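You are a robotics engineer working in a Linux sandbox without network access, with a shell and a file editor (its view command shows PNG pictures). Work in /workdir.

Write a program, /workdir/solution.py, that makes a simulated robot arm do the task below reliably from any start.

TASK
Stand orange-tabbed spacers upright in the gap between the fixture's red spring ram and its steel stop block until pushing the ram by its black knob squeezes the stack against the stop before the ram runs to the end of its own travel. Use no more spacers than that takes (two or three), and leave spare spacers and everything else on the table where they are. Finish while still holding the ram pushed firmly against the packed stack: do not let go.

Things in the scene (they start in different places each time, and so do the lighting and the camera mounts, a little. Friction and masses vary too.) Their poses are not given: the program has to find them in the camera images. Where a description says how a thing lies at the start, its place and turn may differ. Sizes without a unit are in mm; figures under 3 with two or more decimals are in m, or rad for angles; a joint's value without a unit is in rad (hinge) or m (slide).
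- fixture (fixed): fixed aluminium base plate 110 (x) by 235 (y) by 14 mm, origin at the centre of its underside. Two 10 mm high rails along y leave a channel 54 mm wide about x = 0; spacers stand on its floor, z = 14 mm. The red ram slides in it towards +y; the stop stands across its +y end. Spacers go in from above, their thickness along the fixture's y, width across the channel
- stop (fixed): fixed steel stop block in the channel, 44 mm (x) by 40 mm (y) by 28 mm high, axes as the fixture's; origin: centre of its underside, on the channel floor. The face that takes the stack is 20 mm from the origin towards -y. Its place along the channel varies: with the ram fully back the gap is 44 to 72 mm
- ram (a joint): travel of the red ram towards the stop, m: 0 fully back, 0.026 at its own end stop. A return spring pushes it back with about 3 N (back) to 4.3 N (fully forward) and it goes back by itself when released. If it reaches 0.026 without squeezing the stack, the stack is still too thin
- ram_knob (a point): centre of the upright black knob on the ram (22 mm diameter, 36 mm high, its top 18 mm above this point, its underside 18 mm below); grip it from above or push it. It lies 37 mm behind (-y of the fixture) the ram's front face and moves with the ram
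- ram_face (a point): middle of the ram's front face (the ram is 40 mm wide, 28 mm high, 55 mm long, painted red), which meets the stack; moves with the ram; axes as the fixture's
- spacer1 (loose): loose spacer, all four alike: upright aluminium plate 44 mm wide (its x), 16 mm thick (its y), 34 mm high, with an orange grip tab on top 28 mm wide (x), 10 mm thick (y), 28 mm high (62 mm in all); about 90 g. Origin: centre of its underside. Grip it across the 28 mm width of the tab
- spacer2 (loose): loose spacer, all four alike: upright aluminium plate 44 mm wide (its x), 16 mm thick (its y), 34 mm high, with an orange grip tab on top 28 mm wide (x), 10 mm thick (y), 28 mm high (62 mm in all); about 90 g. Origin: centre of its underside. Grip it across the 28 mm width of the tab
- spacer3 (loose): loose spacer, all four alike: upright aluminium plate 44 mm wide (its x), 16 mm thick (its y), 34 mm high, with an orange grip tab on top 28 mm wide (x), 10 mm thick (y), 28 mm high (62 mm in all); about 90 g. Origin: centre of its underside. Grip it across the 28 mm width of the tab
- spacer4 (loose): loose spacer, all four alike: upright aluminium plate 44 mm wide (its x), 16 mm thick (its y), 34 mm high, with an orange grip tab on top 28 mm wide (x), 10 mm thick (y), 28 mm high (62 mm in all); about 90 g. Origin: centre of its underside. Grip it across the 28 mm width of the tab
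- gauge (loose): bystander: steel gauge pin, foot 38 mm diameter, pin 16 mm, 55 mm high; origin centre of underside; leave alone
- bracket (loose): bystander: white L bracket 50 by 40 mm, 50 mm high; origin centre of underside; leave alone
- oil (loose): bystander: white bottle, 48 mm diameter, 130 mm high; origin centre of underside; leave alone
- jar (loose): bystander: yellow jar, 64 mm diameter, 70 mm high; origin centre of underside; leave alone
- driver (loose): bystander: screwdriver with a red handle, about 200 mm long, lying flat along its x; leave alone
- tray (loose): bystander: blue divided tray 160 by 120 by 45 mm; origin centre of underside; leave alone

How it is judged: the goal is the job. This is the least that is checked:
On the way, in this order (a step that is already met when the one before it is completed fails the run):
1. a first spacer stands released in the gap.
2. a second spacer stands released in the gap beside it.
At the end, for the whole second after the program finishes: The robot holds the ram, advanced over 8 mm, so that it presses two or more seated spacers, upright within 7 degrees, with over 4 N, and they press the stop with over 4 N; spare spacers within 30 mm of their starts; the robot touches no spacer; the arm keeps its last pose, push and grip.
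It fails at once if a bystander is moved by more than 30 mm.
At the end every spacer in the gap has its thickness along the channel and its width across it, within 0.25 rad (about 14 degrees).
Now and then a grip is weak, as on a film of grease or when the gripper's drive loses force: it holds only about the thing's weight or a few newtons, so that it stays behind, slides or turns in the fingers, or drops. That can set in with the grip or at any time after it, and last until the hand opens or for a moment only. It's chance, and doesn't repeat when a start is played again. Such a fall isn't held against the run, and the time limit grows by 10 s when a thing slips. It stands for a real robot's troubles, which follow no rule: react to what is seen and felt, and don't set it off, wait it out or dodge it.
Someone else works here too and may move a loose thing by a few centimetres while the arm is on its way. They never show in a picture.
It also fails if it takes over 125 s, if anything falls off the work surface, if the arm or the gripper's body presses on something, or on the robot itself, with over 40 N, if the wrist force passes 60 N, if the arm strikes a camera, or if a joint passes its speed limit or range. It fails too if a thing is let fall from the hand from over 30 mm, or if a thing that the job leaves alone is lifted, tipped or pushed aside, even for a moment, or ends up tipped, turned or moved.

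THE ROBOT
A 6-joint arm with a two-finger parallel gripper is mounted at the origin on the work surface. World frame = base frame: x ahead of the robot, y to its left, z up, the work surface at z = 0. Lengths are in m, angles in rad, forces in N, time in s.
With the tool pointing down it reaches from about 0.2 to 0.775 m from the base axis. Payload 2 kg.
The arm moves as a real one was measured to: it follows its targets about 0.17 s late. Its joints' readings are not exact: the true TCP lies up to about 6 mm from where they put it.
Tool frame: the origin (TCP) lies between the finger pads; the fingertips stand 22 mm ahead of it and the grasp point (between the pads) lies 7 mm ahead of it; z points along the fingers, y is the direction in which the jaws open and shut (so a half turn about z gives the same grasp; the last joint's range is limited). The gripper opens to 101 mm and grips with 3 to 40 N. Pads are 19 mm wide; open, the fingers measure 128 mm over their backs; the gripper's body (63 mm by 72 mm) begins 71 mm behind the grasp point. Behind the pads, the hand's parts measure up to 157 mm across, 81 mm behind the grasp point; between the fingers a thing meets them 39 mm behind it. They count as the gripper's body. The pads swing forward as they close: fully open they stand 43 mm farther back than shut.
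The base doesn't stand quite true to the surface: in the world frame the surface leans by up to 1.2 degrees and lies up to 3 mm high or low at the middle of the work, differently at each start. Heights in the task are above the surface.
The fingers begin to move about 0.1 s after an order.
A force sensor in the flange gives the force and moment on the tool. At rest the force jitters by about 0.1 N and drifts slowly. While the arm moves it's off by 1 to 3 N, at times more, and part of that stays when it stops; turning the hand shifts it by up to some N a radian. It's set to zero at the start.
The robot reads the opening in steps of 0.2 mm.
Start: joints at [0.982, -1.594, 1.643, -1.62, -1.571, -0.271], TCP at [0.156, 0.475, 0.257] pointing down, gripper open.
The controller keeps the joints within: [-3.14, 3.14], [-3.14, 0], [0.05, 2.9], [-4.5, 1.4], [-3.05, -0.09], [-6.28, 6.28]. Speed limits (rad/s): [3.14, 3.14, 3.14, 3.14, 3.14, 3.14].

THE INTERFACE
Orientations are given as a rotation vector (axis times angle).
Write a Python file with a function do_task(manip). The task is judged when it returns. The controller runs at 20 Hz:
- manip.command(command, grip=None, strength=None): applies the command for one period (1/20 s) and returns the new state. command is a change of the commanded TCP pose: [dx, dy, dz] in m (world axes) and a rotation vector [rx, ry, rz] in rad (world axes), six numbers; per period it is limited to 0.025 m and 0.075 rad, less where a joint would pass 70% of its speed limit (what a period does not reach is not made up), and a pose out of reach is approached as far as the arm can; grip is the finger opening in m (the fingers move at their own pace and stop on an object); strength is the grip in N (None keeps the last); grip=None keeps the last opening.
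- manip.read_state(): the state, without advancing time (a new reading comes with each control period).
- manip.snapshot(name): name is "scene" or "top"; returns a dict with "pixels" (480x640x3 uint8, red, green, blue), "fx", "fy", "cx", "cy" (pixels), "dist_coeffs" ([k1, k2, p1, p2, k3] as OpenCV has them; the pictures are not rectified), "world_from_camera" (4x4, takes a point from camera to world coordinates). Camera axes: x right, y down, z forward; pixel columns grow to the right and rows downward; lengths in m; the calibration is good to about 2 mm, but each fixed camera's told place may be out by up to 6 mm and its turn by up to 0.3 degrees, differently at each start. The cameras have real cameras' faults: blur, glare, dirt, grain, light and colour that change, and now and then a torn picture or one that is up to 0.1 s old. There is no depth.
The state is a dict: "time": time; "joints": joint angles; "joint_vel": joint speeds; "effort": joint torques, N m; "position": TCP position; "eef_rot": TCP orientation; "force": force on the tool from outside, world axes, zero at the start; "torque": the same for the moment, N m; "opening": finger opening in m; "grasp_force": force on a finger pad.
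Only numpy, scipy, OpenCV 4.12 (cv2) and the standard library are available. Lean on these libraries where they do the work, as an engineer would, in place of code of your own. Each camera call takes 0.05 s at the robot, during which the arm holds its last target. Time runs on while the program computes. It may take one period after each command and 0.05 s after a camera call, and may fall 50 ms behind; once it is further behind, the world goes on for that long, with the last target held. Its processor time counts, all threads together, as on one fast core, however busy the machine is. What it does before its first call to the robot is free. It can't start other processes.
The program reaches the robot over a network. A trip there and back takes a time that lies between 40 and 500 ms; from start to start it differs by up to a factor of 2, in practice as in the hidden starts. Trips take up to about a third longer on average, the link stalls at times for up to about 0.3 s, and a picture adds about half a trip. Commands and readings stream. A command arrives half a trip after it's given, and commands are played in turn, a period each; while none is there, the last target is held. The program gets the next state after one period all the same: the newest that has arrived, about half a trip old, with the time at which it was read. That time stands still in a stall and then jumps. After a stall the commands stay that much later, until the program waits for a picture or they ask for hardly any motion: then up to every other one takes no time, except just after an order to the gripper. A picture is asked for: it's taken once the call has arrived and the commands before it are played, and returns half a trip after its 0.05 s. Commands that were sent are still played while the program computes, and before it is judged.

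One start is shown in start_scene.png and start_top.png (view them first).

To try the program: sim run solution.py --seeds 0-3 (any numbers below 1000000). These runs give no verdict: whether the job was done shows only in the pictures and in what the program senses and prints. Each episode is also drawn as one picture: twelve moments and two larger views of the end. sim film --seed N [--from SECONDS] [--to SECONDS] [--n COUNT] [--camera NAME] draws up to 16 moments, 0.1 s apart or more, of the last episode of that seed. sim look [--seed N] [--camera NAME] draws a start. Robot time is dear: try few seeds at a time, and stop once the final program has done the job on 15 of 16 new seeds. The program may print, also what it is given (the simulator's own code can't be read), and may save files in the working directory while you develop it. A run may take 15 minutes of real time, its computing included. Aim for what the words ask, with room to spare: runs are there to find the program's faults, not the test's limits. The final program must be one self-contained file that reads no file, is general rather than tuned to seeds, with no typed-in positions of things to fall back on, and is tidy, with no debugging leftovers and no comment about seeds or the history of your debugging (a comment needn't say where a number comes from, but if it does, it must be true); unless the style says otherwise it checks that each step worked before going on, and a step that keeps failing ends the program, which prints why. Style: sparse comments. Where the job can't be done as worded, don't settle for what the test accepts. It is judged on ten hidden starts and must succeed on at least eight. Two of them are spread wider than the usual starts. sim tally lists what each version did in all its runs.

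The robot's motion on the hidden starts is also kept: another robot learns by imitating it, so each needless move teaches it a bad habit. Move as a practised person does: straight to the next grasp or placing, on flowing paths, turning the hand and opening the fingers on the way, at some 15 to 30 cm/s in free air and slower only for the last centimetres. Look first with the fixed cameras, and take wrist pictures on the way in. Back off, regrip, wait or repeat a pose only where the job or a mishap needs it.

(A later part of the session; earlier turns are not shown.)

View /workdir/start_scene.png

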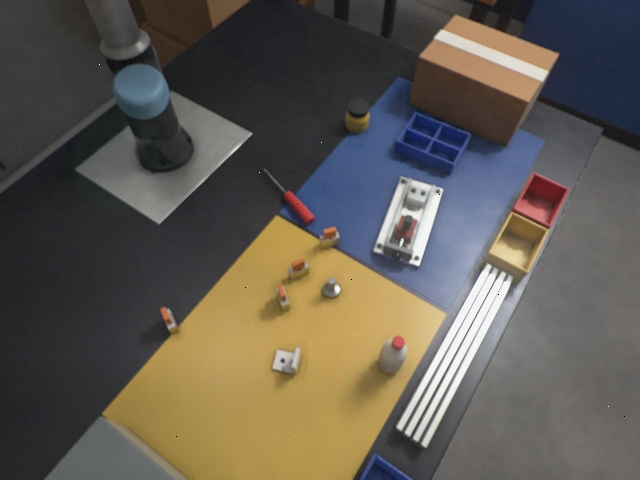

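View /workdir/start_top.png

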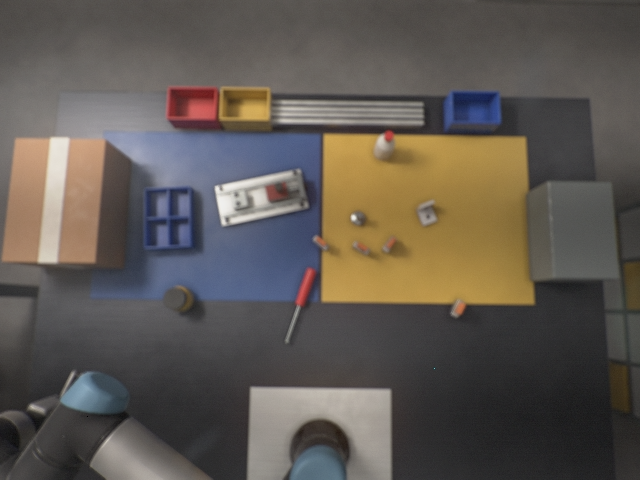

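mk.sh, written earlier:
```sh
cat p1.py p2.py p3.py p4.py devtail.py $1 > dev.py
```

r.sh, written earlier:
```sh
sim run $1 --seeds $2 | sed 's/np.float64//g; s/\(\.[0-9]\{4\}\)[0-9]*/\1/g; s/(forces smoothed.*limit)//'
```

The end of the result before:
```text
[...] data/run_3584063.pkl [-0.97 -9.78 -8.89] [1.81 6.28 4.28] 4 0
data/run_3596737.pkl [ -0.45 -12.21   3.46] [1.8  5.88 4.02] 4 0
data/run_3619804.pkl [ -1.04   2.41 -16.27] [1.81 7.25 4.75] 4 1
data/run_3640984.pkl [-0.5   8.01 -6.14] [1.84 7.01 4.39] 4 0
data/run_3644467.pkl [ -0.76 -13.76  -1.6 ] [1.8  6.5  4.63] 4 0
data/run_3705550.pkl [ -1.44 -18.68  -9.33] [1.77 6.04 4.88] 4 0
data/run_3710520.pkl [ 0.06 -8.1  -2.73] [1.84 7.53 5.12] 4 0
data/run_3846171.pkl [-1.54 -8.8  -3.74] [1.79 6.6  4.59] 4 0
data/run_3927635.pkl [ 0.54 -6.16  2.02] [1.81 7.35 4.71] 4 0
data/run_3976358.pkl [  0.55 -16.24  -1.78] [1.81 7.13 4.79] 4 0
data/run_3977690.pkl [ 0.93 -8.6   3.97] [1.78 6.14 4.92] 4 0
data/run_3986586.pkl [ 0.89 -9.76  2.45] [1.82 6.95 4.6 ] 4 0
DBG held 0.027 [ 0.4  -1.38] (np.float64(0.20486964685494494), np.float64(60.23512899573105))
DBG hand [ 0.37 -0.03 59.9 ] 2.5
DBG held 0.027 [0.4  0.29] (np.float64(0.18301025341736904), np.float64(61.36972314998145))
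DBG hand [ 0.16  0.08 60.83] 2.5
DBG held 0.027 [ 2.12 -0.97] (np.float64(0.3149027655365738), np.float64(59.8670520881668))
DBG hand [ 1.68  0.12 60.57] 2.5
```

```bash
cd /workdir; wc -l p?.py; cat -n p1.py
```

```bash
cd /workdir; cat -n p2.py
```

```bash
cd /workdir; cat -n p3.py
```

```bash
cd /workdir; cat -n p4.py; cat mk.sh r.sh; sim tally
```

```text
  566 p1.py
  170 p2.py
  521 p3.py
  223 p4.py
 1480 total
     1	"""Pack spacers into a fixture's gap and squeeze them with its spring ram.
     2	
     3	Both fixed cameras, the table plane, the arm's position error and the things'
     4	places are estimated together in one Kalman filter, fed by pictures and touch.
     5	"""
     6	import copy
     7	import itertools
     8	from collections import namedtuple
     9	
    10	import cv2
    11	import numpy as np
    12	from scipy.optimize import approx_fprime, least_squares
    13	from scipy.spatial.transform import Rotation
    14	
    15	cv2.setNumThreads(1)
    16	
    17	PERIOD = 0.05
    18	UP = np.array([0.0, 0.0, 1.0])
    19	
    20	# Fixture, in its own frame.
    21	FLOOR = 0.014
    22	CORNER_SCREWS = np.array([[-0.0434, -0.1015, 0.017], [0.0434, -0.1015, 0.017],
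    23	                          [0.0434, 0.1015, 0.017], [-0.0434, 0.1015, 0.017]])
    24	STOP_SCREWS = np.array([[-0.0118, 0.025, 0.044], [0.0118, 0.025, 0.044]])  # y from the stop's face
    25	RAM_FACE = -0.0175
    26	RAM_TRAVEL = 0.026
    27	KNOB = np.array([0.0, RAM_FACE - 0.037, 0.060])
    28	KNOB_WIDTH = 0.022
    29	FINGER_GIVE = 3.5e-5  # m per N of push on the knob
    30	
    31	# Spacer, in its own frame.
    32	THICKNESS = 0.016
    33	TAB_WIDTH = 0.028
    34	TAB_CENTRE = np.array([0.0, 0.0, 0.048])
    35	
    36	BOTTLE_HEIGHT = 0.130
    37	
    38	# The arm's mean position error, and the blue cap on its wrist seen from the true TCP:
    39	# outwards from the base, sideways, up.
    40	ARM_BIAS = np.array([0.004, 0.0014, -0.0015])
    41	CAP_OFFSET = np.array([-0.0056, 0.0, 0.353])
    42	CAP_RINGS = ((0.036, 0.012), (0.039, -0.012))  # radius and height from its centre
    43	
    44	
    45	class Failure(Exception):
    46	    """The job cannot go on."""
    47	
    48	
    49	class Mishap(Exception):
    50	    """A step went wrong and the spacers have to be looked for again."""
    51	
    52	
    53	def rot_z(angle):
    54	    c, s = np.cos(angle), np.sin(angle)
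    55	    return np.array([[c, -s, 0.0], [s, c, 0.0], [0.0, 0.0, 1.0]])
    56	
    57	
    58	def small_rotation(v):
    59	    return np.array([[1.0, -v[2], v[1]], [v[2], 1.0, -v[0]], [-v[1], v[0], 1.0]])
    60	
    61	
    62	def half_turn(angle):
    63	    """The equivalent angle within a quarter turn of zero."""
    64	    return (angle + np.pi / 2) % np.pi - np.pi / 2
    65	
    66	
    67	def box(size, centre):
    68	    """The six faces of a box, each counter-clockwise seen from outside."""
    69	    faces = np.zeros((3, 2, 4, 3))
    70	    for axis in range(3):
    71	        for side, sign in enumerate((-1, 1)):
    72	            faces[axis, side, :, axis] = sign
    73	            faces[axis, side, :, (axis + 1) % 3] = [-1, 1, 1, -1]
    74	            faces[axis, side, :, (axis + 2) % 3] = [-sign, -sign, sign, sign]
    75	    return faces.reshape(6, 4, 3) * size / 2 + centre
    76	
    77	
    78	class Pose(namedtuple("Pose", "origin axes")):
    79	    def at(self, points):
    80	        return np.asarray(points) @ self.axes.T + self.origin
    81	
    82	    def local(self, points):
    83	        return (points - self.origin) @ self.axes
    84	
    85	    def carry(self, pose):
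    86	        return Pose(self.at(pose.origin), self.axes @ pose.axes)
    87	
    88	
    89	TAB = box((0.028, 0.010, 0.028), TAB_CENTRE)
    90	PLATE = box((0.044, 0.016, 0.034), (0, 0, 0.017))
    91	RAM = box((0.040, 0.055, 0.028), (0, RAM_FACE - 0.0275, 0.028))
    92	KNOB_BOX = box((0.020, 0.020, 0.036), KNOB)
    93	
    94	
    95	# ---------------------------------------------------------------- estimation
    96	
    97	class Estimate:
    98	    """Extended Kalman filter over calibration errors and the things' places."""
    99	
   100	    MIDDLE = np.array([0.55, 0.0])
   101	
   102	    def __init__(self):
   103	        self.x, self.cov, self.slots = np.zeros(0), np.zeros((0, 0)), {}
   104	        for camera in ("top", "scene"):
   105	            self.reset(camera, np.zeros(7), [0.0025] * 3 + [0.003] * 3 + [0.002])
   106	        self.reset("table", np.zeros(3), [0.002, 0.011, 0.011])
   107	        self.reset("arm", np.zeros(9), [0.0025] * 3 + [0.004] * 6)
   108	        self.reset("cap", np.zeros(3), [0.0013, 0.0013, 0.003])
   109	
   110	    def __getitem__(self, name):
   111	        return self.x[self.slots[name]]
   112	
   113	    def reset(self, name, value, sigma):
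   114	        n, k = len(self.x), len(value)
   115	        if name not in self.slots:
   116	            self.slots[name] = slice(n, n + k)
   117	            self.x, self.cov = np.pad(self.x, (0, k)), np.pad(self.cov, (0, k))
   118	        slot = self.slots[name]
   119	        self.x[slot] = value
   120	        self.cov[slot, :] = self.cov[:, slot] = 0
   121	        self.cov[slot, slot] = np.diag(np.square(sigma) * np.ones(k))
   122	
   123	    def _linearise(self, function):
   124	        def evaluate(x):
   125	            self.x = x
   126	            return np.atleast_1d(function())
   127	
   128	        x = self.x
   129	        jacobian = np.atleast_2d(approx_fprime(x, evaluate, 1e-6))
   130	        return evaluate(x), jacobian
   131	
   132	    def derive(self, name, function, sigma):
   133	        """Define a part of the state as a function of the rest, plus noise."""
   134	        self.reset(name, function(), 0.0)
   135	        slot = self.slots[name]
   136	        step = np.eye(len(self.x))
   137	        step[slot] = self._linearise(function)[1]
   138	        self.cov = step @ self.cov @ step.T
   139	        self.loosen(name, sigma)
   140	
   141	    def loosen(self, name, sigma):
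   142	        slot = self.slots[name]
   143	        self.cov[slot, slot] += np.diag(np.square(sigma) * np.ones(len(self[name])))
   144	
   145	    def observe(self, function, measured, sigma, gate=4.0):
   146	        """Take in a measurement, unless it is over `gate` deviations off."""
   147	        predicted, jacobian = self._linearise(function)
   148	        miss = measured - predicted
   149	        weight = np.linalg.inv(jacobian @ self.cov @ jacobian.T + sigma ** 2 * np.eye(len(miss)))
   150	        if miss @ weight @ miss > gate ** 2:
   151	            return False
   152	        gain = self.cov @ jacobian.T @ weight
   153	        self.x = self.x + gain @ miss
   154	        self.cov = self.cov - gain @ jacobian @ self.cov
   155	        self.cov = (self.cov + self.cov.T) / 2
   156	        return True
   157	
   158	    def deviation(self, function):
   159	        jacobian = self._linearise(function)[1]
   160	        return np.sqrt(np.diag(jacobian @ self.cov @ jacobian.T))
   161	
   162	    def on_table(self, x, y, yaw=0.0, height=0.0):
   163	        level, slope_x, slope_y = self["table"]
   164	        tilt = small_rotation([slope_y, -slope_x, 0.0])
   165	        z = level + slope_x * (x - self.MIDDLE[0]) + slope_y * (y - self.MIDDLE[1])
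   166	        return Pose(np.array([x, y, z]) + height * tilt[:, 2], tilt @ rot_z(yaw))
   167	
   168	    def fixture(self):
   169	        return self.on_table(*self["fixture"][:3])
   170	
   171	    def gap(self):
   172	        return self["fixture"][3] - RAM_FACE
   173	
   174	    def arm_error(self, position):
   175	        """True minus reported TCP position."""
   176	        arm = self["arm"]
   177	        steady = rot_z(np.arctan2(position[1], position[0])) @ ARM_BIAS
   178	        return steady + arm[:3] + arm[3:].reshape(3, 2) @ (position[:2] - self.MIDDLE)
   179	
   180	
   181	# -------------------------------------------------------------------- vision
   182	
   183	Sighting = namedtuple("Sighting", "pixel yaw misfit strength")
   184	
   185	
   186	class View:
   187	    """One picture with its camera model, corrected by the current estimate."""
   188	
   189	    def __init__(self, name, shot, estimate):
   190	        self.name, self.estimate = name, estimate
   191	        self.focal = np.array([shot["fx"], shot["fy"]])
   192	        self.centre = np.array([shot["cx"], shot["cy"]])
   193	        self.distortion = np.asarray(shot["dist_coeffs"], float)
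   194	        told = np.asarray(shot["world_from_camera"], float)
   195	        self.told = Pose(told[:3, 3], told[:3, :3])
   196	
   197	        pixels = np.ascontiguousarray(shot["pixels"])
   198	        median = cv2.medianBlur(pixels, 3)
   199	        self.rgb = np.where(cv2.absdiff(pixels, median) > 70, median, pixels).astype(np.float32)
   200	        # A channel that is zero for grey and for the yellow mat, lit or shaded.
   201	        r, g, b = cv2.split(cv2.resize(self.rgb, None, fx=0.25, fy=0.25, interpolation=cv2.INTER_AREA))
   202	        mat = (b < 0.7 * g) & (r > 0.9 * g) & (r < 1.6 * g) & (g > 50)
   203	        k = float(np.median((r - g)[mat] / (g - b)[mat])) if mat.any() else 0.35
   204	        self.orange = cv2.transform(self.rgb, np.array([[1, -1 - k, k]]))
   205	        self.tab_scale = 1.9 - k
   206	
   207	    def red_things(self):
   208	        r, g, b = cv2.split(cv2.blur(self.rgb, (3, 3)))
   209	        mask = ((cv2.blur(self.orange, (3, 3)) > 18) & (g - b < 0.12 * (r - b))).astype(np.uint8)
   210	        return cv2.dilate(cv2.morphologyEx(mask, cv2.MORPH_OPEN, np.ones((4, 4))), np.ones((5, 5))) > 0
   211	
   212	    def mute(self, red):
   213	        """Where red things lie, count only the share of a tab's colour: green over blue."""
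   214	        share = self.tab_scale * np.maximum(self.rgb[red, 1] - self.rgb[red, 2], 0)
   215	        self.orange[red] = np.minimum(self.orange[red], share)
   216	
   217	    def pose(self):
   218	        error = self.estimate[self.name]
   219	        return Pose(self.told.origin + error[3:6], self.told.axes @ small_rotation(error[:3]))
   220	
   221	    def project(self, points):
   222	        p = self.pose().local(points)
   223	        x, y = p[..., 0] / p[..., 2], p[..., 1] / p[..., 2]
   224	        k1, k2, p1, p2, k3 = self.distortion
   225	        r2 = x * x + y * y
   226	        radial = 1 + r2 * (k1 + r2 * (k2 + r2 * k3)) + 2 * (p1 * y + p2 * x)
   227	        uv = np.stack([x * radial + p2 * r2, y * radial + p1 * r2], -1)
   228	        return uv * self.focal * (1 + self.estimate[self.name][6]) + self.centre
   229	
   230	    def ray(self, pixel):
   231	        uv = (pixel - self.centre) / (self.focal * (1 + self.estimate[self.name][6]))
   232	        uv = cv2.undistortPoints(uv.reshape(1, 1, 2), np.eye(3), self.distortion).ravel()
   233	        return self.pose().axes @ np.append(uv, 1.0)
   234	
   235	    def locate(self, pixel, height):
   236	        """Where a pixel's ray is `height` above the table."""
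   237	        table, origin, ray = self.estimate.on_table(0.0, 0.0), self.pose().origin, self.ray(pixel)
   238	        return origin + ray * (height - table.local(origin)[2]) / (ray @ table.axes[:, 2])
   239	
   240	    def dark_spots(self):
   241	        """The smaller curvature of the brightness: high on screw heads, low on edges."""
   242	        g = cv2.GaussianBlur(np.log(self.rgb.sum(2) / 3 + 10), (0, 0), 1.5)
   243	        xx, yy, xy = (cv2.Sobel(g, -1, *order) / 4 for order in ((2, 0), (0, 2), (1, 1)))
   244	        return np.sqrt(np.maximum((xx + yy) / 2 - np.hypot((xx - yy) / 2, xy), 0))
   245	
   246	    def blobs(self, height, far=0.79):
   247	        """Small red or orange patches over the work area, strongest first, and which are orange."""
   248	        fine = cv2.GaussianBlur(self.orange, (0, 0), 1.8)
   249	        response = fine - cv2.GaussianBlur(self.orange, (0, 0), 7)
   250	        v, u = np.nonzero((response == cv2.dilate(response, np.ones((11, 11)))) & (response > 9))
   251	        order = np.argsort(-response[v, u])[:50]
   252	        pixels = np.column_stack([u, v])[order].astype(float)
   253	        pixels = pixels[[in_workspace(self.locate(pixel, height), far) for pixel in pixels]]
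   254	        u, v = pixels.astype(int).T
   255	        r, g, b = cv2.blur(self.rgb, (3, 3))[v, u].T
   256	        return pixels, g - b > 0.17 * (r - b)
   257	
   258	
   259	def sample(image, pixels):
   260	    flat = pixels.reshape(len(pixels), -1, 2).astype(np.float32)
   261	    values = cv2.remap(image, flat, None, cv2.INTER_LINEAR)
   262	    return values.reshape(pixels.shape[:-1] + image.shape[2:])
   263	
   264	
   265	def grid(reach, step):
   266	    line = np.arange(-reach, reach + step / 2, step)
   267	    return np.stack(np.meshgrid(line, line), -1).reshape(-1, 2)
   268	
   269	
   270	def peak(image, pixel, reach):
   271	    u, v = np.rint(pixel).astype(int) - reach
   272	    du, dv = cv2.minMaxLoc(image[v:v + 2 * reach + 1, u:u + 2 * reach + 1])[3]
   273	    u, v = u + du, v + dv
   274	    patch = image[v - 1:v + 2, u - 1:u + 2] ** 2
   275	    offsets = [(a - c) / 2 / min(a - 2 * b + c, -1e-12) for a, b, c in (patch.sum(0), patch.sum(1))]
   276	    return np.array([u, v]) + np.clip(offsets, -1, 1)
   277	
   278	
   279	def in_workspace(point, far):
   280	    return 0.15 < point[0] < far and -0.56 < point[1] < 0.48
   281	
   282	
   283	def screws(stop_face):
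   284	    return np.vstack([CORNER_SCREWS, STOP_SCREWS + [0, stop_face, 0]])
   285	
   286	
   287	def search_fixture(view, spots):
   288	    """Rough (x, y, yaw, stop face): a red patch with the screw pattern around it."""
   289	    spots = cv2.dilate(spots, np.ones((2, 2)))
   290	    redness = cv2.blur(view.orange, (15, 15))
   291	    yaws = np.arange(-np.pi, np.pi, 0.03)
   292	    turns = np.array([rot_z(yaw).T for yaw in yaws])
   293	    ram = np.array([0, RAM_FACE - 0.0275, 0])
   294	    pattern = (CORNER_SCREWS - ram) @ turns
   295	    offsets = np.pad(grid(0.024, 0.003), ((0, 0), (0, 1)))
   296	    best, found = 0.0, None
   297	    for pixel in view.blobs(0.042)[0][:8]:
   298	        patch = view.locate(pixel, 0.042) * [1, 1, 0]
   299	        shifts = view.project(patch + offsets) - view.project(patch)
   300	        hits = sample(spots, view.project(patch + pattern) + shifts[:, None, None])
   301	        red = sample(redness, view.project(patch + offsets + 0.042 * UP))
   302	        score = (hits.mean(2) + hits.min(2)) * np.minimum(red, 25)[:, None]
   303	        i, j = np.unravel_index(score.argmax(), score.shape)
   304	        if score[i, j] > best:
   305	            best, found = score[i, j], Pose(patch + offsets[i] - ram @ turns[j], turns[j].T)
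   306	    if found is None:
   307	        return None
   308	    faces = RAM_FACE + np.arange(0.036, 0.082, 0.001)
   309	    hits = sample(spots, view.project(found.at([screws(face)[4:] for face in faces]))).sum(1)
   310	    return [*found.origin[:2], np.arctan2(found.axes[1, 0], found.axes[0, 0]), faces[hits.argmax()]]
   311	
   312	
   313	def measure_fixture(estimate, views):
   314	    """Put the fixture into the estimate; true if the screws agree in both views."""
   315	    spots = [view.dark_spots() for view in views]
   316	    rough = search_fixture(views[0], spots[0])
   317	    if rough is None:
   318	        return False
   319	    estimate.reset("fixture", rough, [0.02, 0.02, 0.05, 0.005])
   320	
   321	    def screw_points():
   322	        return estimate.fixture().at(screws(estimate["fixture"][3]))
   323	
   324	    for view, image, reach in zip(views, spots, (2, 10)):
   325	        # The block behind the ram hides the far rear screw from the slanted camera.
   326	        side = estimate.fixture().local(view.pose().origin)[0]
   327	        visible = [i for i in range(6) if view.name == "top" or i != int(side < 0)]
   328	        expected = view.project(screw_points()[visible])
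   329	        trials = expected + grid(reach, 1)[:, None]
   330	        trial = trials[sample(image, trials).sum(1).argmax()]
   331	        found = np.array([peak(image, pixel, 2) for pixel in trial])
   332	        miss = found - expected
   333	        miss = np.linalg.norm(miss - np.median(miss, 0), axis=1)
   334	        taken = [visible[k] for k in np.argsort(miss) if estimate.observe(
   335	            lambda: view.project(screw_points()[visible[k]]), found[k], 0.25, 3.5)]
   336	        if len(taken) < 4 or max(taken) < 4:
   337	            return False
   338	    return 0.040 < estimate.gap() < 0.076
   339	
   340	
   341	def coverage(corners, size):
   342	    """Each face's share of each pixel of a window, later faces hiding earlier ones."""
   343	    fine = 4
   344	    a, b = corners[:, 2] - corners[:, 0], corners[:, 3] - corners[:, 1]
   345	    facing = np.flatnonzero(a[:, 0] * b[:, 1] < a[:, 1] * b[:, 0])
   346	    labels = np.zeros((size * fine, size * fine), np.uint8)
   347	    fixed = np.rint(((corners + 0.5) * fine - 0.5) * 16).astype(np.int32)
   348	    for k in facing:
   349	        cv2.fillConvexPoly(labels, fixed[k], int(k) + 1, cv2.LINE_8, 4)
   350	    shares = np.zeros((size, size, len(corners)), np.float32)
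   351	    for k in facing:
   352	        shares[..., k] = cv2.resize(cv2.compare(labels, int(k) + 1, cv2.CMP_EQ), (size, size),
   353	                                    interpolation=cv2.INTER_AREA) / 255
   354	    return shares.reshape(size, size, -1, 6)
   355	
   356	
   357	def descend(residual, start, steps, rounds=8):
   358	    """Gauss-Newton with wide differences, as a drawing changes in small jumps."""
   359	    p = np.array(start, float)
   360	    for _ in range(rounds):
   361	        jacobian = np.column_stack([residual(p + d) - residual(p - d) for d in np.diag(steps)]) / 2
   362	        step = np.linalg.lstsq(jacobian, -residual(p), rcond=1e-3)[0]
   363	        p += np.clip(step, -4, 4) * steps
   364	        if np.abs(step).max() < 0.2:
   365	            break
   366	    return p
   367	
   368	
   369	def best_levels(layers, image):
   370	    return np.linalg.solve(layers.T @ layers + 0.15 * np.eye(layers.shape[1]), layers.T @ image)
   371	
   372	
   373	def fit_tab(view, pose, pixels, yaws=(0.0,), behind=(), before=(), pad=None):
   374	    """Match a drawing of an upright spacer to the orange channel.
   375	
   376	    The tab is shifted in the picture from the best of `pixels` and turned about the vertical from
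   377	    the best of `yaws`; `behind` and `before` are fixed boxes. With `pad`, the box of the nearer
   378	    finger, the spacer is held: it cannot turn, and the pad shifts with it.
   379	    """
   380	    size = 32
   381	    corner = np.rint(np.mean(pixels, 0)).astype(int) - size // 2
   382	    window = cv2.getRectSubPix(view.orange, (size, size), tuple(corner + (size - 1) / 2)).ravel()
   383	    centre = pose.at(TAB_CENTRE)
   384	    anchor = view.project(centre)
   385	    behind = [view.project(faces) - corner for faces in behind]
   386	    before = [view.project(faces) - corner for faces in before]
   387	    body = pose.at(np.vstack([PLATE, TAB]))
   388	    plate, tab = len(behind), len(behind) + 1
   389	
   390	    def match(p):
   391	        if pad is None:
   392	            own = (body - centre) @ rot_z(p[2]).T + centre
   393	        else:
   394	            own = np.vstack([body, pad])
   395	        shares = coverage(np.vstack(behind + [view.project(own) - anchor + p[:2] - corner] + before), size)
   396	        boxes = shares.sum(3)
   397	        # Single faces may differ a little: shading on the tab, reflections on the plate.
   398	        layers = np.dstack([np.delete(boxes, plate, 2), 0.12 * shares[:, :, tab], 0.2 * shares[:, :, plate],
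   399	                            np.ones((size, size), np.float32)])
   400	        layers = cv2.GaussianBlur(layers, (0, 0), np.clip(p[3], 0.5, 2.2)).reshape(size * size, -1)
   401	        levels = best_levels(layers, window)
   402	        return layers @ levels - window, levels[len(behind)], boxes[:, :, tab].sum()
   403	
   404	    start = min(([*pixel, yaw, 1.2] for pixel in pixels for yaw in yaws), key=lambda p: match(np.array(p))[0].std())
   405	    p = descend(lambda q: match(q)[0], start, np.array([0.3, 0.3, 0.05, 0.2]))
   406	    residual, strength, area = match(p)
   407	    residual = cv2.GaussianBlur(residual.reshape(size, size), (0, 0), 1.0)
   408	    misfit = np.linalg.norm(residual[4:-4, 4:-4]) / max(strength * np.sqrt(area), 1e-3)
   409	    return Sighting(p[:2], p[2], misfit, strength)
   410	
   411	def fit_standing(view, pose, blob):
   412	    """Fit a spacer of unknown yaw. The blob may be the tab's middle or its lit top."""
   413	    drop = view.project(pose.at([0, 0, 0.038])) - view.project(pose.at(TAB_CENTRE))
   414	    return fit_tab(view, pose, [blob, blob + drop], np.arange(0, np.pi, np.pi / 6))
   415	
   416	
   417	def convincing(sighting, misfit=0.35):
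   418	    return sighting.misfit < misfit and sighting.strength > 16
   419	
   420	
   421	def paint(view, faces, margin):
   422	    """Mask of a body's outline in a view, grown by `margin` pixels."""
   423	    mask = np.zeros(view.orange.shape, np.uint8)
   424	    hull = cv2.convexHull(np.rint(view.project(faces)).reshape(-1, 2).astype(np.int32))
   425	    cv2.fillConvexPoly(mask, hull, 1)
   426	    return cv2.dilate(mask, np.ones((2 * margin + 1,) * 2, np.uint8))
   427	
   428	
   429	def triangulate_tabs(views, known):
   430	    """Points where orange patches meet in both views, leaving out the tabs of the `known` poses."""
   431	    rays = []
   432	    for view in views:
   433	        masked = copy.copy(view)
   434	        hidden = sum((paint(view, pose.at(TAB), 1) for pose in known), np.zeros(view.orange.shape))
   435	        masked.orange = np.where(hidden > 0, np.minimum(view.orange, 0), view.orange)
   436	        pixels, orange = masked.blobs(0.03)
   437	        rays.append([view.ray(pixel) for pixel in pixels[orange][:8]])
   438	    a, b = (view.pose().origin for view in views)
   439	    points = []
   440	    for i, j in sorted(np.ndindex(len(rays[0]), len(rays[1])), key=sum):
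   441	        s, t = np.linalg.lstsq(np.column_stack([rays[0][i], -rays[1][j]]), b - a, rcond=None)[0]
   442	        p, q = a + s * rays[0][i], b + t * rays[1][j]
   443	        if np.linalg.norm(p - q) < 0.011 and -0.012 < p[2] < 0.11:
   444	            if all(np.linalg.norm(p - other) > 0.015 for other in points):
   445	                points.append((p + q) / 2)
   446	    return points
   447	
   448	
   449	def fit_fallen(views, backgrounds, centre, known, table):
   450	    """Full pose of a spacer whose tab is near `centre`, and how orange that tab is.
   451	
   452	    `table` is the fixture's pose, `backgrounds` are the views without the spacer.
   453	    """
   454	    size = 52
   455	    x, y, _ = np.abs(table.local(centre))
   456	    support = FLOOR if x < 0.05 and y < 0.115 else 0.0
   457	    windows = []
   458	    for view, background in zip(views, backgrounds):
   459	        corner = np.rint(view.project(centre)).astype(int) - size // 2
   460	        picture, empty, orange = (
   461	            cv2.getRectSubPix(image, (size, size), tuple(corner + (size - 1) / 2)).reshape(size * size, -1)
   462	            for image in (view.rgb, background, view.orange))
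   463	        gain = np.median((picture + 10) / (empty + 10), 0)
   464	        windows.append((view, corner, picture, gain * empty, orange[:, 0]))
   465	    near = [pose for pose in known if np.linalg.norm(pose.origin - centre) < 0.085]
   466	    others = [pose.at(PLATE) for pose in near] + [pose.at(TAB) for pose in near]
   467	
   468	    def lowest(pose):
   469	        return table.local(pose.at(np.vstack([PLATE, TAB])))[..., 2].min()
   470	
   471	    def loose_pose(axes, p):
   472	        axes = Rotation.from_rotvec(p[3:]).as_matrix() @ axes
   473	        return Pose(centre + p[:3] - axes @ TAB_CENTRE, axes)
   474	
   475	    def resting_pose(axes, p):
   476	        pose = loose_pose(axes, np.array([p[0], p[1], 0, 0, 0, p[2]]))
   477	        return Pose(pose.origin + (support - lowest(pose)) * UP, pose.axes)
   478	
   479	    def match(pose):
   480	        boxes = np.array(others + [pose.at(PLATE), pose.at(TAB)])
   481	        residuals, strengths = [[3e5 * min(lowest(pose), 0)]], []
   482	        for view, corner, picture, empty, orange in windows:
   483	            order = np.argsort(-np.linalg.norm(boxes.mean((1, 2)) - view.pose().origin, axis=1))
   484	            shares = coverage(view.project(boxes[order].reshape(-1, 4, 3)) - corner, size)[:, :, np.argsort(order)]
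   485	            whole = shares.sum(3)
   486	            faces = shares[:, :, -2:].reshape(size, size, -1)
   487	            layers = np.dstack([whole, 0.3 * faces[..., faces.any((0, 1))]])
   488	            layers = cv2.GaussianBlur(layers, (0, 0), 1.2).reshape(size * size, -1)
   489	            bare = 1 - layers[:, :len(boxes)].sum(1)
   490	            rest = picture - bare[:, None] * empty
   491	            miss = rest - layers @ best_levels(layers, rest)
   492	            shadow = np.clip((miss * empty).sum(1) / ((empty ** 2).sum(1) + 1), -0.5 * np.maximum(bare, 0), 0)
   493	            miss = (miss - 0.8 * shadow[:, None] * empty).ravel()
   494	            residuals.append(miss / (1 + (miss / 20) ** 2) ** 0.25)
   495	            design = np.column_stack([layers[:, len(near):2 * len(near)], layers[:, len(boxes) - 1], bare])
   496	            levels = best_levels(design, orange)
   497	            miss = design @ levels - orange
   498	            residuals.append(2.5 * miss / (1 + (miss / 20) ** 2) ** 0.25)
   499	            strengths.append(levels[-2])
   500	        return np.concatenate(residuals), min(strengths)
   501	
   502	    def cost(pose):
   503	        return np.square(match(pose)[0]).sum()
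   504	
   505	    def best_fit(make_pose, leans, steps, gaps):
   506	        guesses = [table.axes @ rot_z(yaw) @ Rotation.from_euler(axis, angle, degrees=True).as_matrix()
   507	                   for axis, angle in leans for yaw in np.arange(0, 2 * np.pi if angle else np.pi, np.pi / 7)]
   508	        guesses = [axes for axes in guesses if gaps[0] < lowest(loose_pose(axes, np.zeros(6))) - support < gaps[1]]
   509	        if not guesses:
   510	            return np.inf, None
   511	        start = np.zeros(len(steps))
   512	        axes = min(guesses, key=lambda axes: cost(make_pose(axes, start)))
   513	        pose = make_pose(axes, descend(lambda p: match(make_pose(axes, p))[0], start, np.array(steps), 6))
   514	        return cost(pose), pose
   515	
   516	    resting = best_fit(resting_pose, [("x", 0), ("x", 90), ("y", 90)], [0.0008, 0.0008, 0.05], (-0.012, 0.02))
   517	    leaning = best_fit(loose_pose, [("x", 30), ("x", 60), ("x", 90), ("y", 35), ("y", 65), ("y", 90)],
   518	                       [0.0008] * 3 + [0.05] * 3, (-0.02, 0.06))
   519	    # Shadows and reflections suggest leans, so a leaning pose has to fit clearly better.
   520	    pose = leaning[1] if leaning[0] < 0.75 * resting[0] else resting[1]
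   521	    print("DBG costs", resting[0], leaning[0], leaning[0] / resting[0])
   522	    return pose, match(pose)[1] if pose else 0.0
   523	
   524	
   525	def find_bottle(views):
   526	    """The bottle's red cap, the only red thing that high, or None."""
   527	    top, scene = ([view.locate(p, BOTTLE_HEIGHT - 0.006) for p, orange in zip(*view.blobs(BOTTLE_HEIGHT, 0.85))
   528	                   if not orange] for view in views)
   529	    pairs = [(a, b) for a in top for b in scene if np.linalg.norm(a - b) < 0.012]
   530	    return np.mean(min(pairs, key=lambda pair: np.linalg.norm(pair[0] - pair[1])), 0) if pairs else None
   531	
   532	
   533	def clutter(view):
   534	    """Mask of what is neither a nearby surface's colour nor a shadow on it."""
   535	    picture = cv2.resize(view.rgb, None, fx=0.5, fy=0.5, interpolation=cv2.INTER_AREA)
   536	    median = cv2.medianBlur(picture.astype(np.uint8), 31).astype(np.float32)
   537	    mask = np.ones(picture.shape[:2], np.float32)
   538	    for shift in ((0, 0), (9, 9), (9, -9), (-9, 9), (-9, -9)):
   539	        surface = np.roll(median, shift, (0, 1))
   540	        shade = np.clip((picture * surface).sum(2) / ((surface ** 2).sum(2) + 1), 0.55, 1.15)
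   541	        mask *= np.linalg.norm(picture - shade[..., None] * surface, axis=2) > 26
   542	    mask = cv2.morphologyEx(cv2.resize(mask, None, fx=2, fy=2), cv2.MORPH_CLOSE, np.ones((3, 3)))
   543	    return cv2.dilate(cv2.morphologyEx(mask, cv2.MORPH_OPEN, np.ones((5, 5))), np.ones((3, 3)))
   544	
   545	
   546	def find_cap(view, centre):
   547	    """Pixel of the wrist cap's centre, or None. Colour edges ignore the shading on its sides."""
   548	    angles = np.linspace(0, 2 * np.pi, 60, endpoint=False)
   549	    spokes = np.column_stack([np.cos(angles), np.sin(angles)])
   550	    pixel = view.project(centre)
   551	    rings = [[radius * x, radius * y, height] for radius, height in CAP_RINGS for x, y in spokes]
   552	    points = view.project(centre + rings) - pixel
   553	    outline = points[(points @ spokes.T).argmax(0)]
   554	    colour = cv2.GaussianBlur(view.rgb, (0, 0), 0.9)
   555	    colour /= colour.sum(2, keepdims=True) + 20
   556	
   557	    def edge(at):
   558	        return np.linalg.norm(sample(colour, at - spokes) - sample(colour, at + spokes), axis=-1)
   559	
   560	    trials = pixel + grid(11, 1)
   561	    pixel = trials[np.sqrt(edge(trials[:, None] + outline)).sum(1).argmax()]
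   562	    reach = np.arange(-3, 3, 0.2)
   563	    excess = reach[edge(pixel + outline + reach[:, None, None] * spokes).argmax(0)]
   564	    fit = least_squares(lambda c: spokes @ c[:2] + c[2] - excess, np.zeros(3), loss="cauchy", f_scale=0.5)
   565	    find_cap.dbg = (fit.x[2], np.median(np.abs(fit.fun)), pixel + outline + excess[:, None] * spokes)
   566	    return pixel + fit.x[:2] if np.median(np.abs(fit.fun)) < 0.8 else None
```

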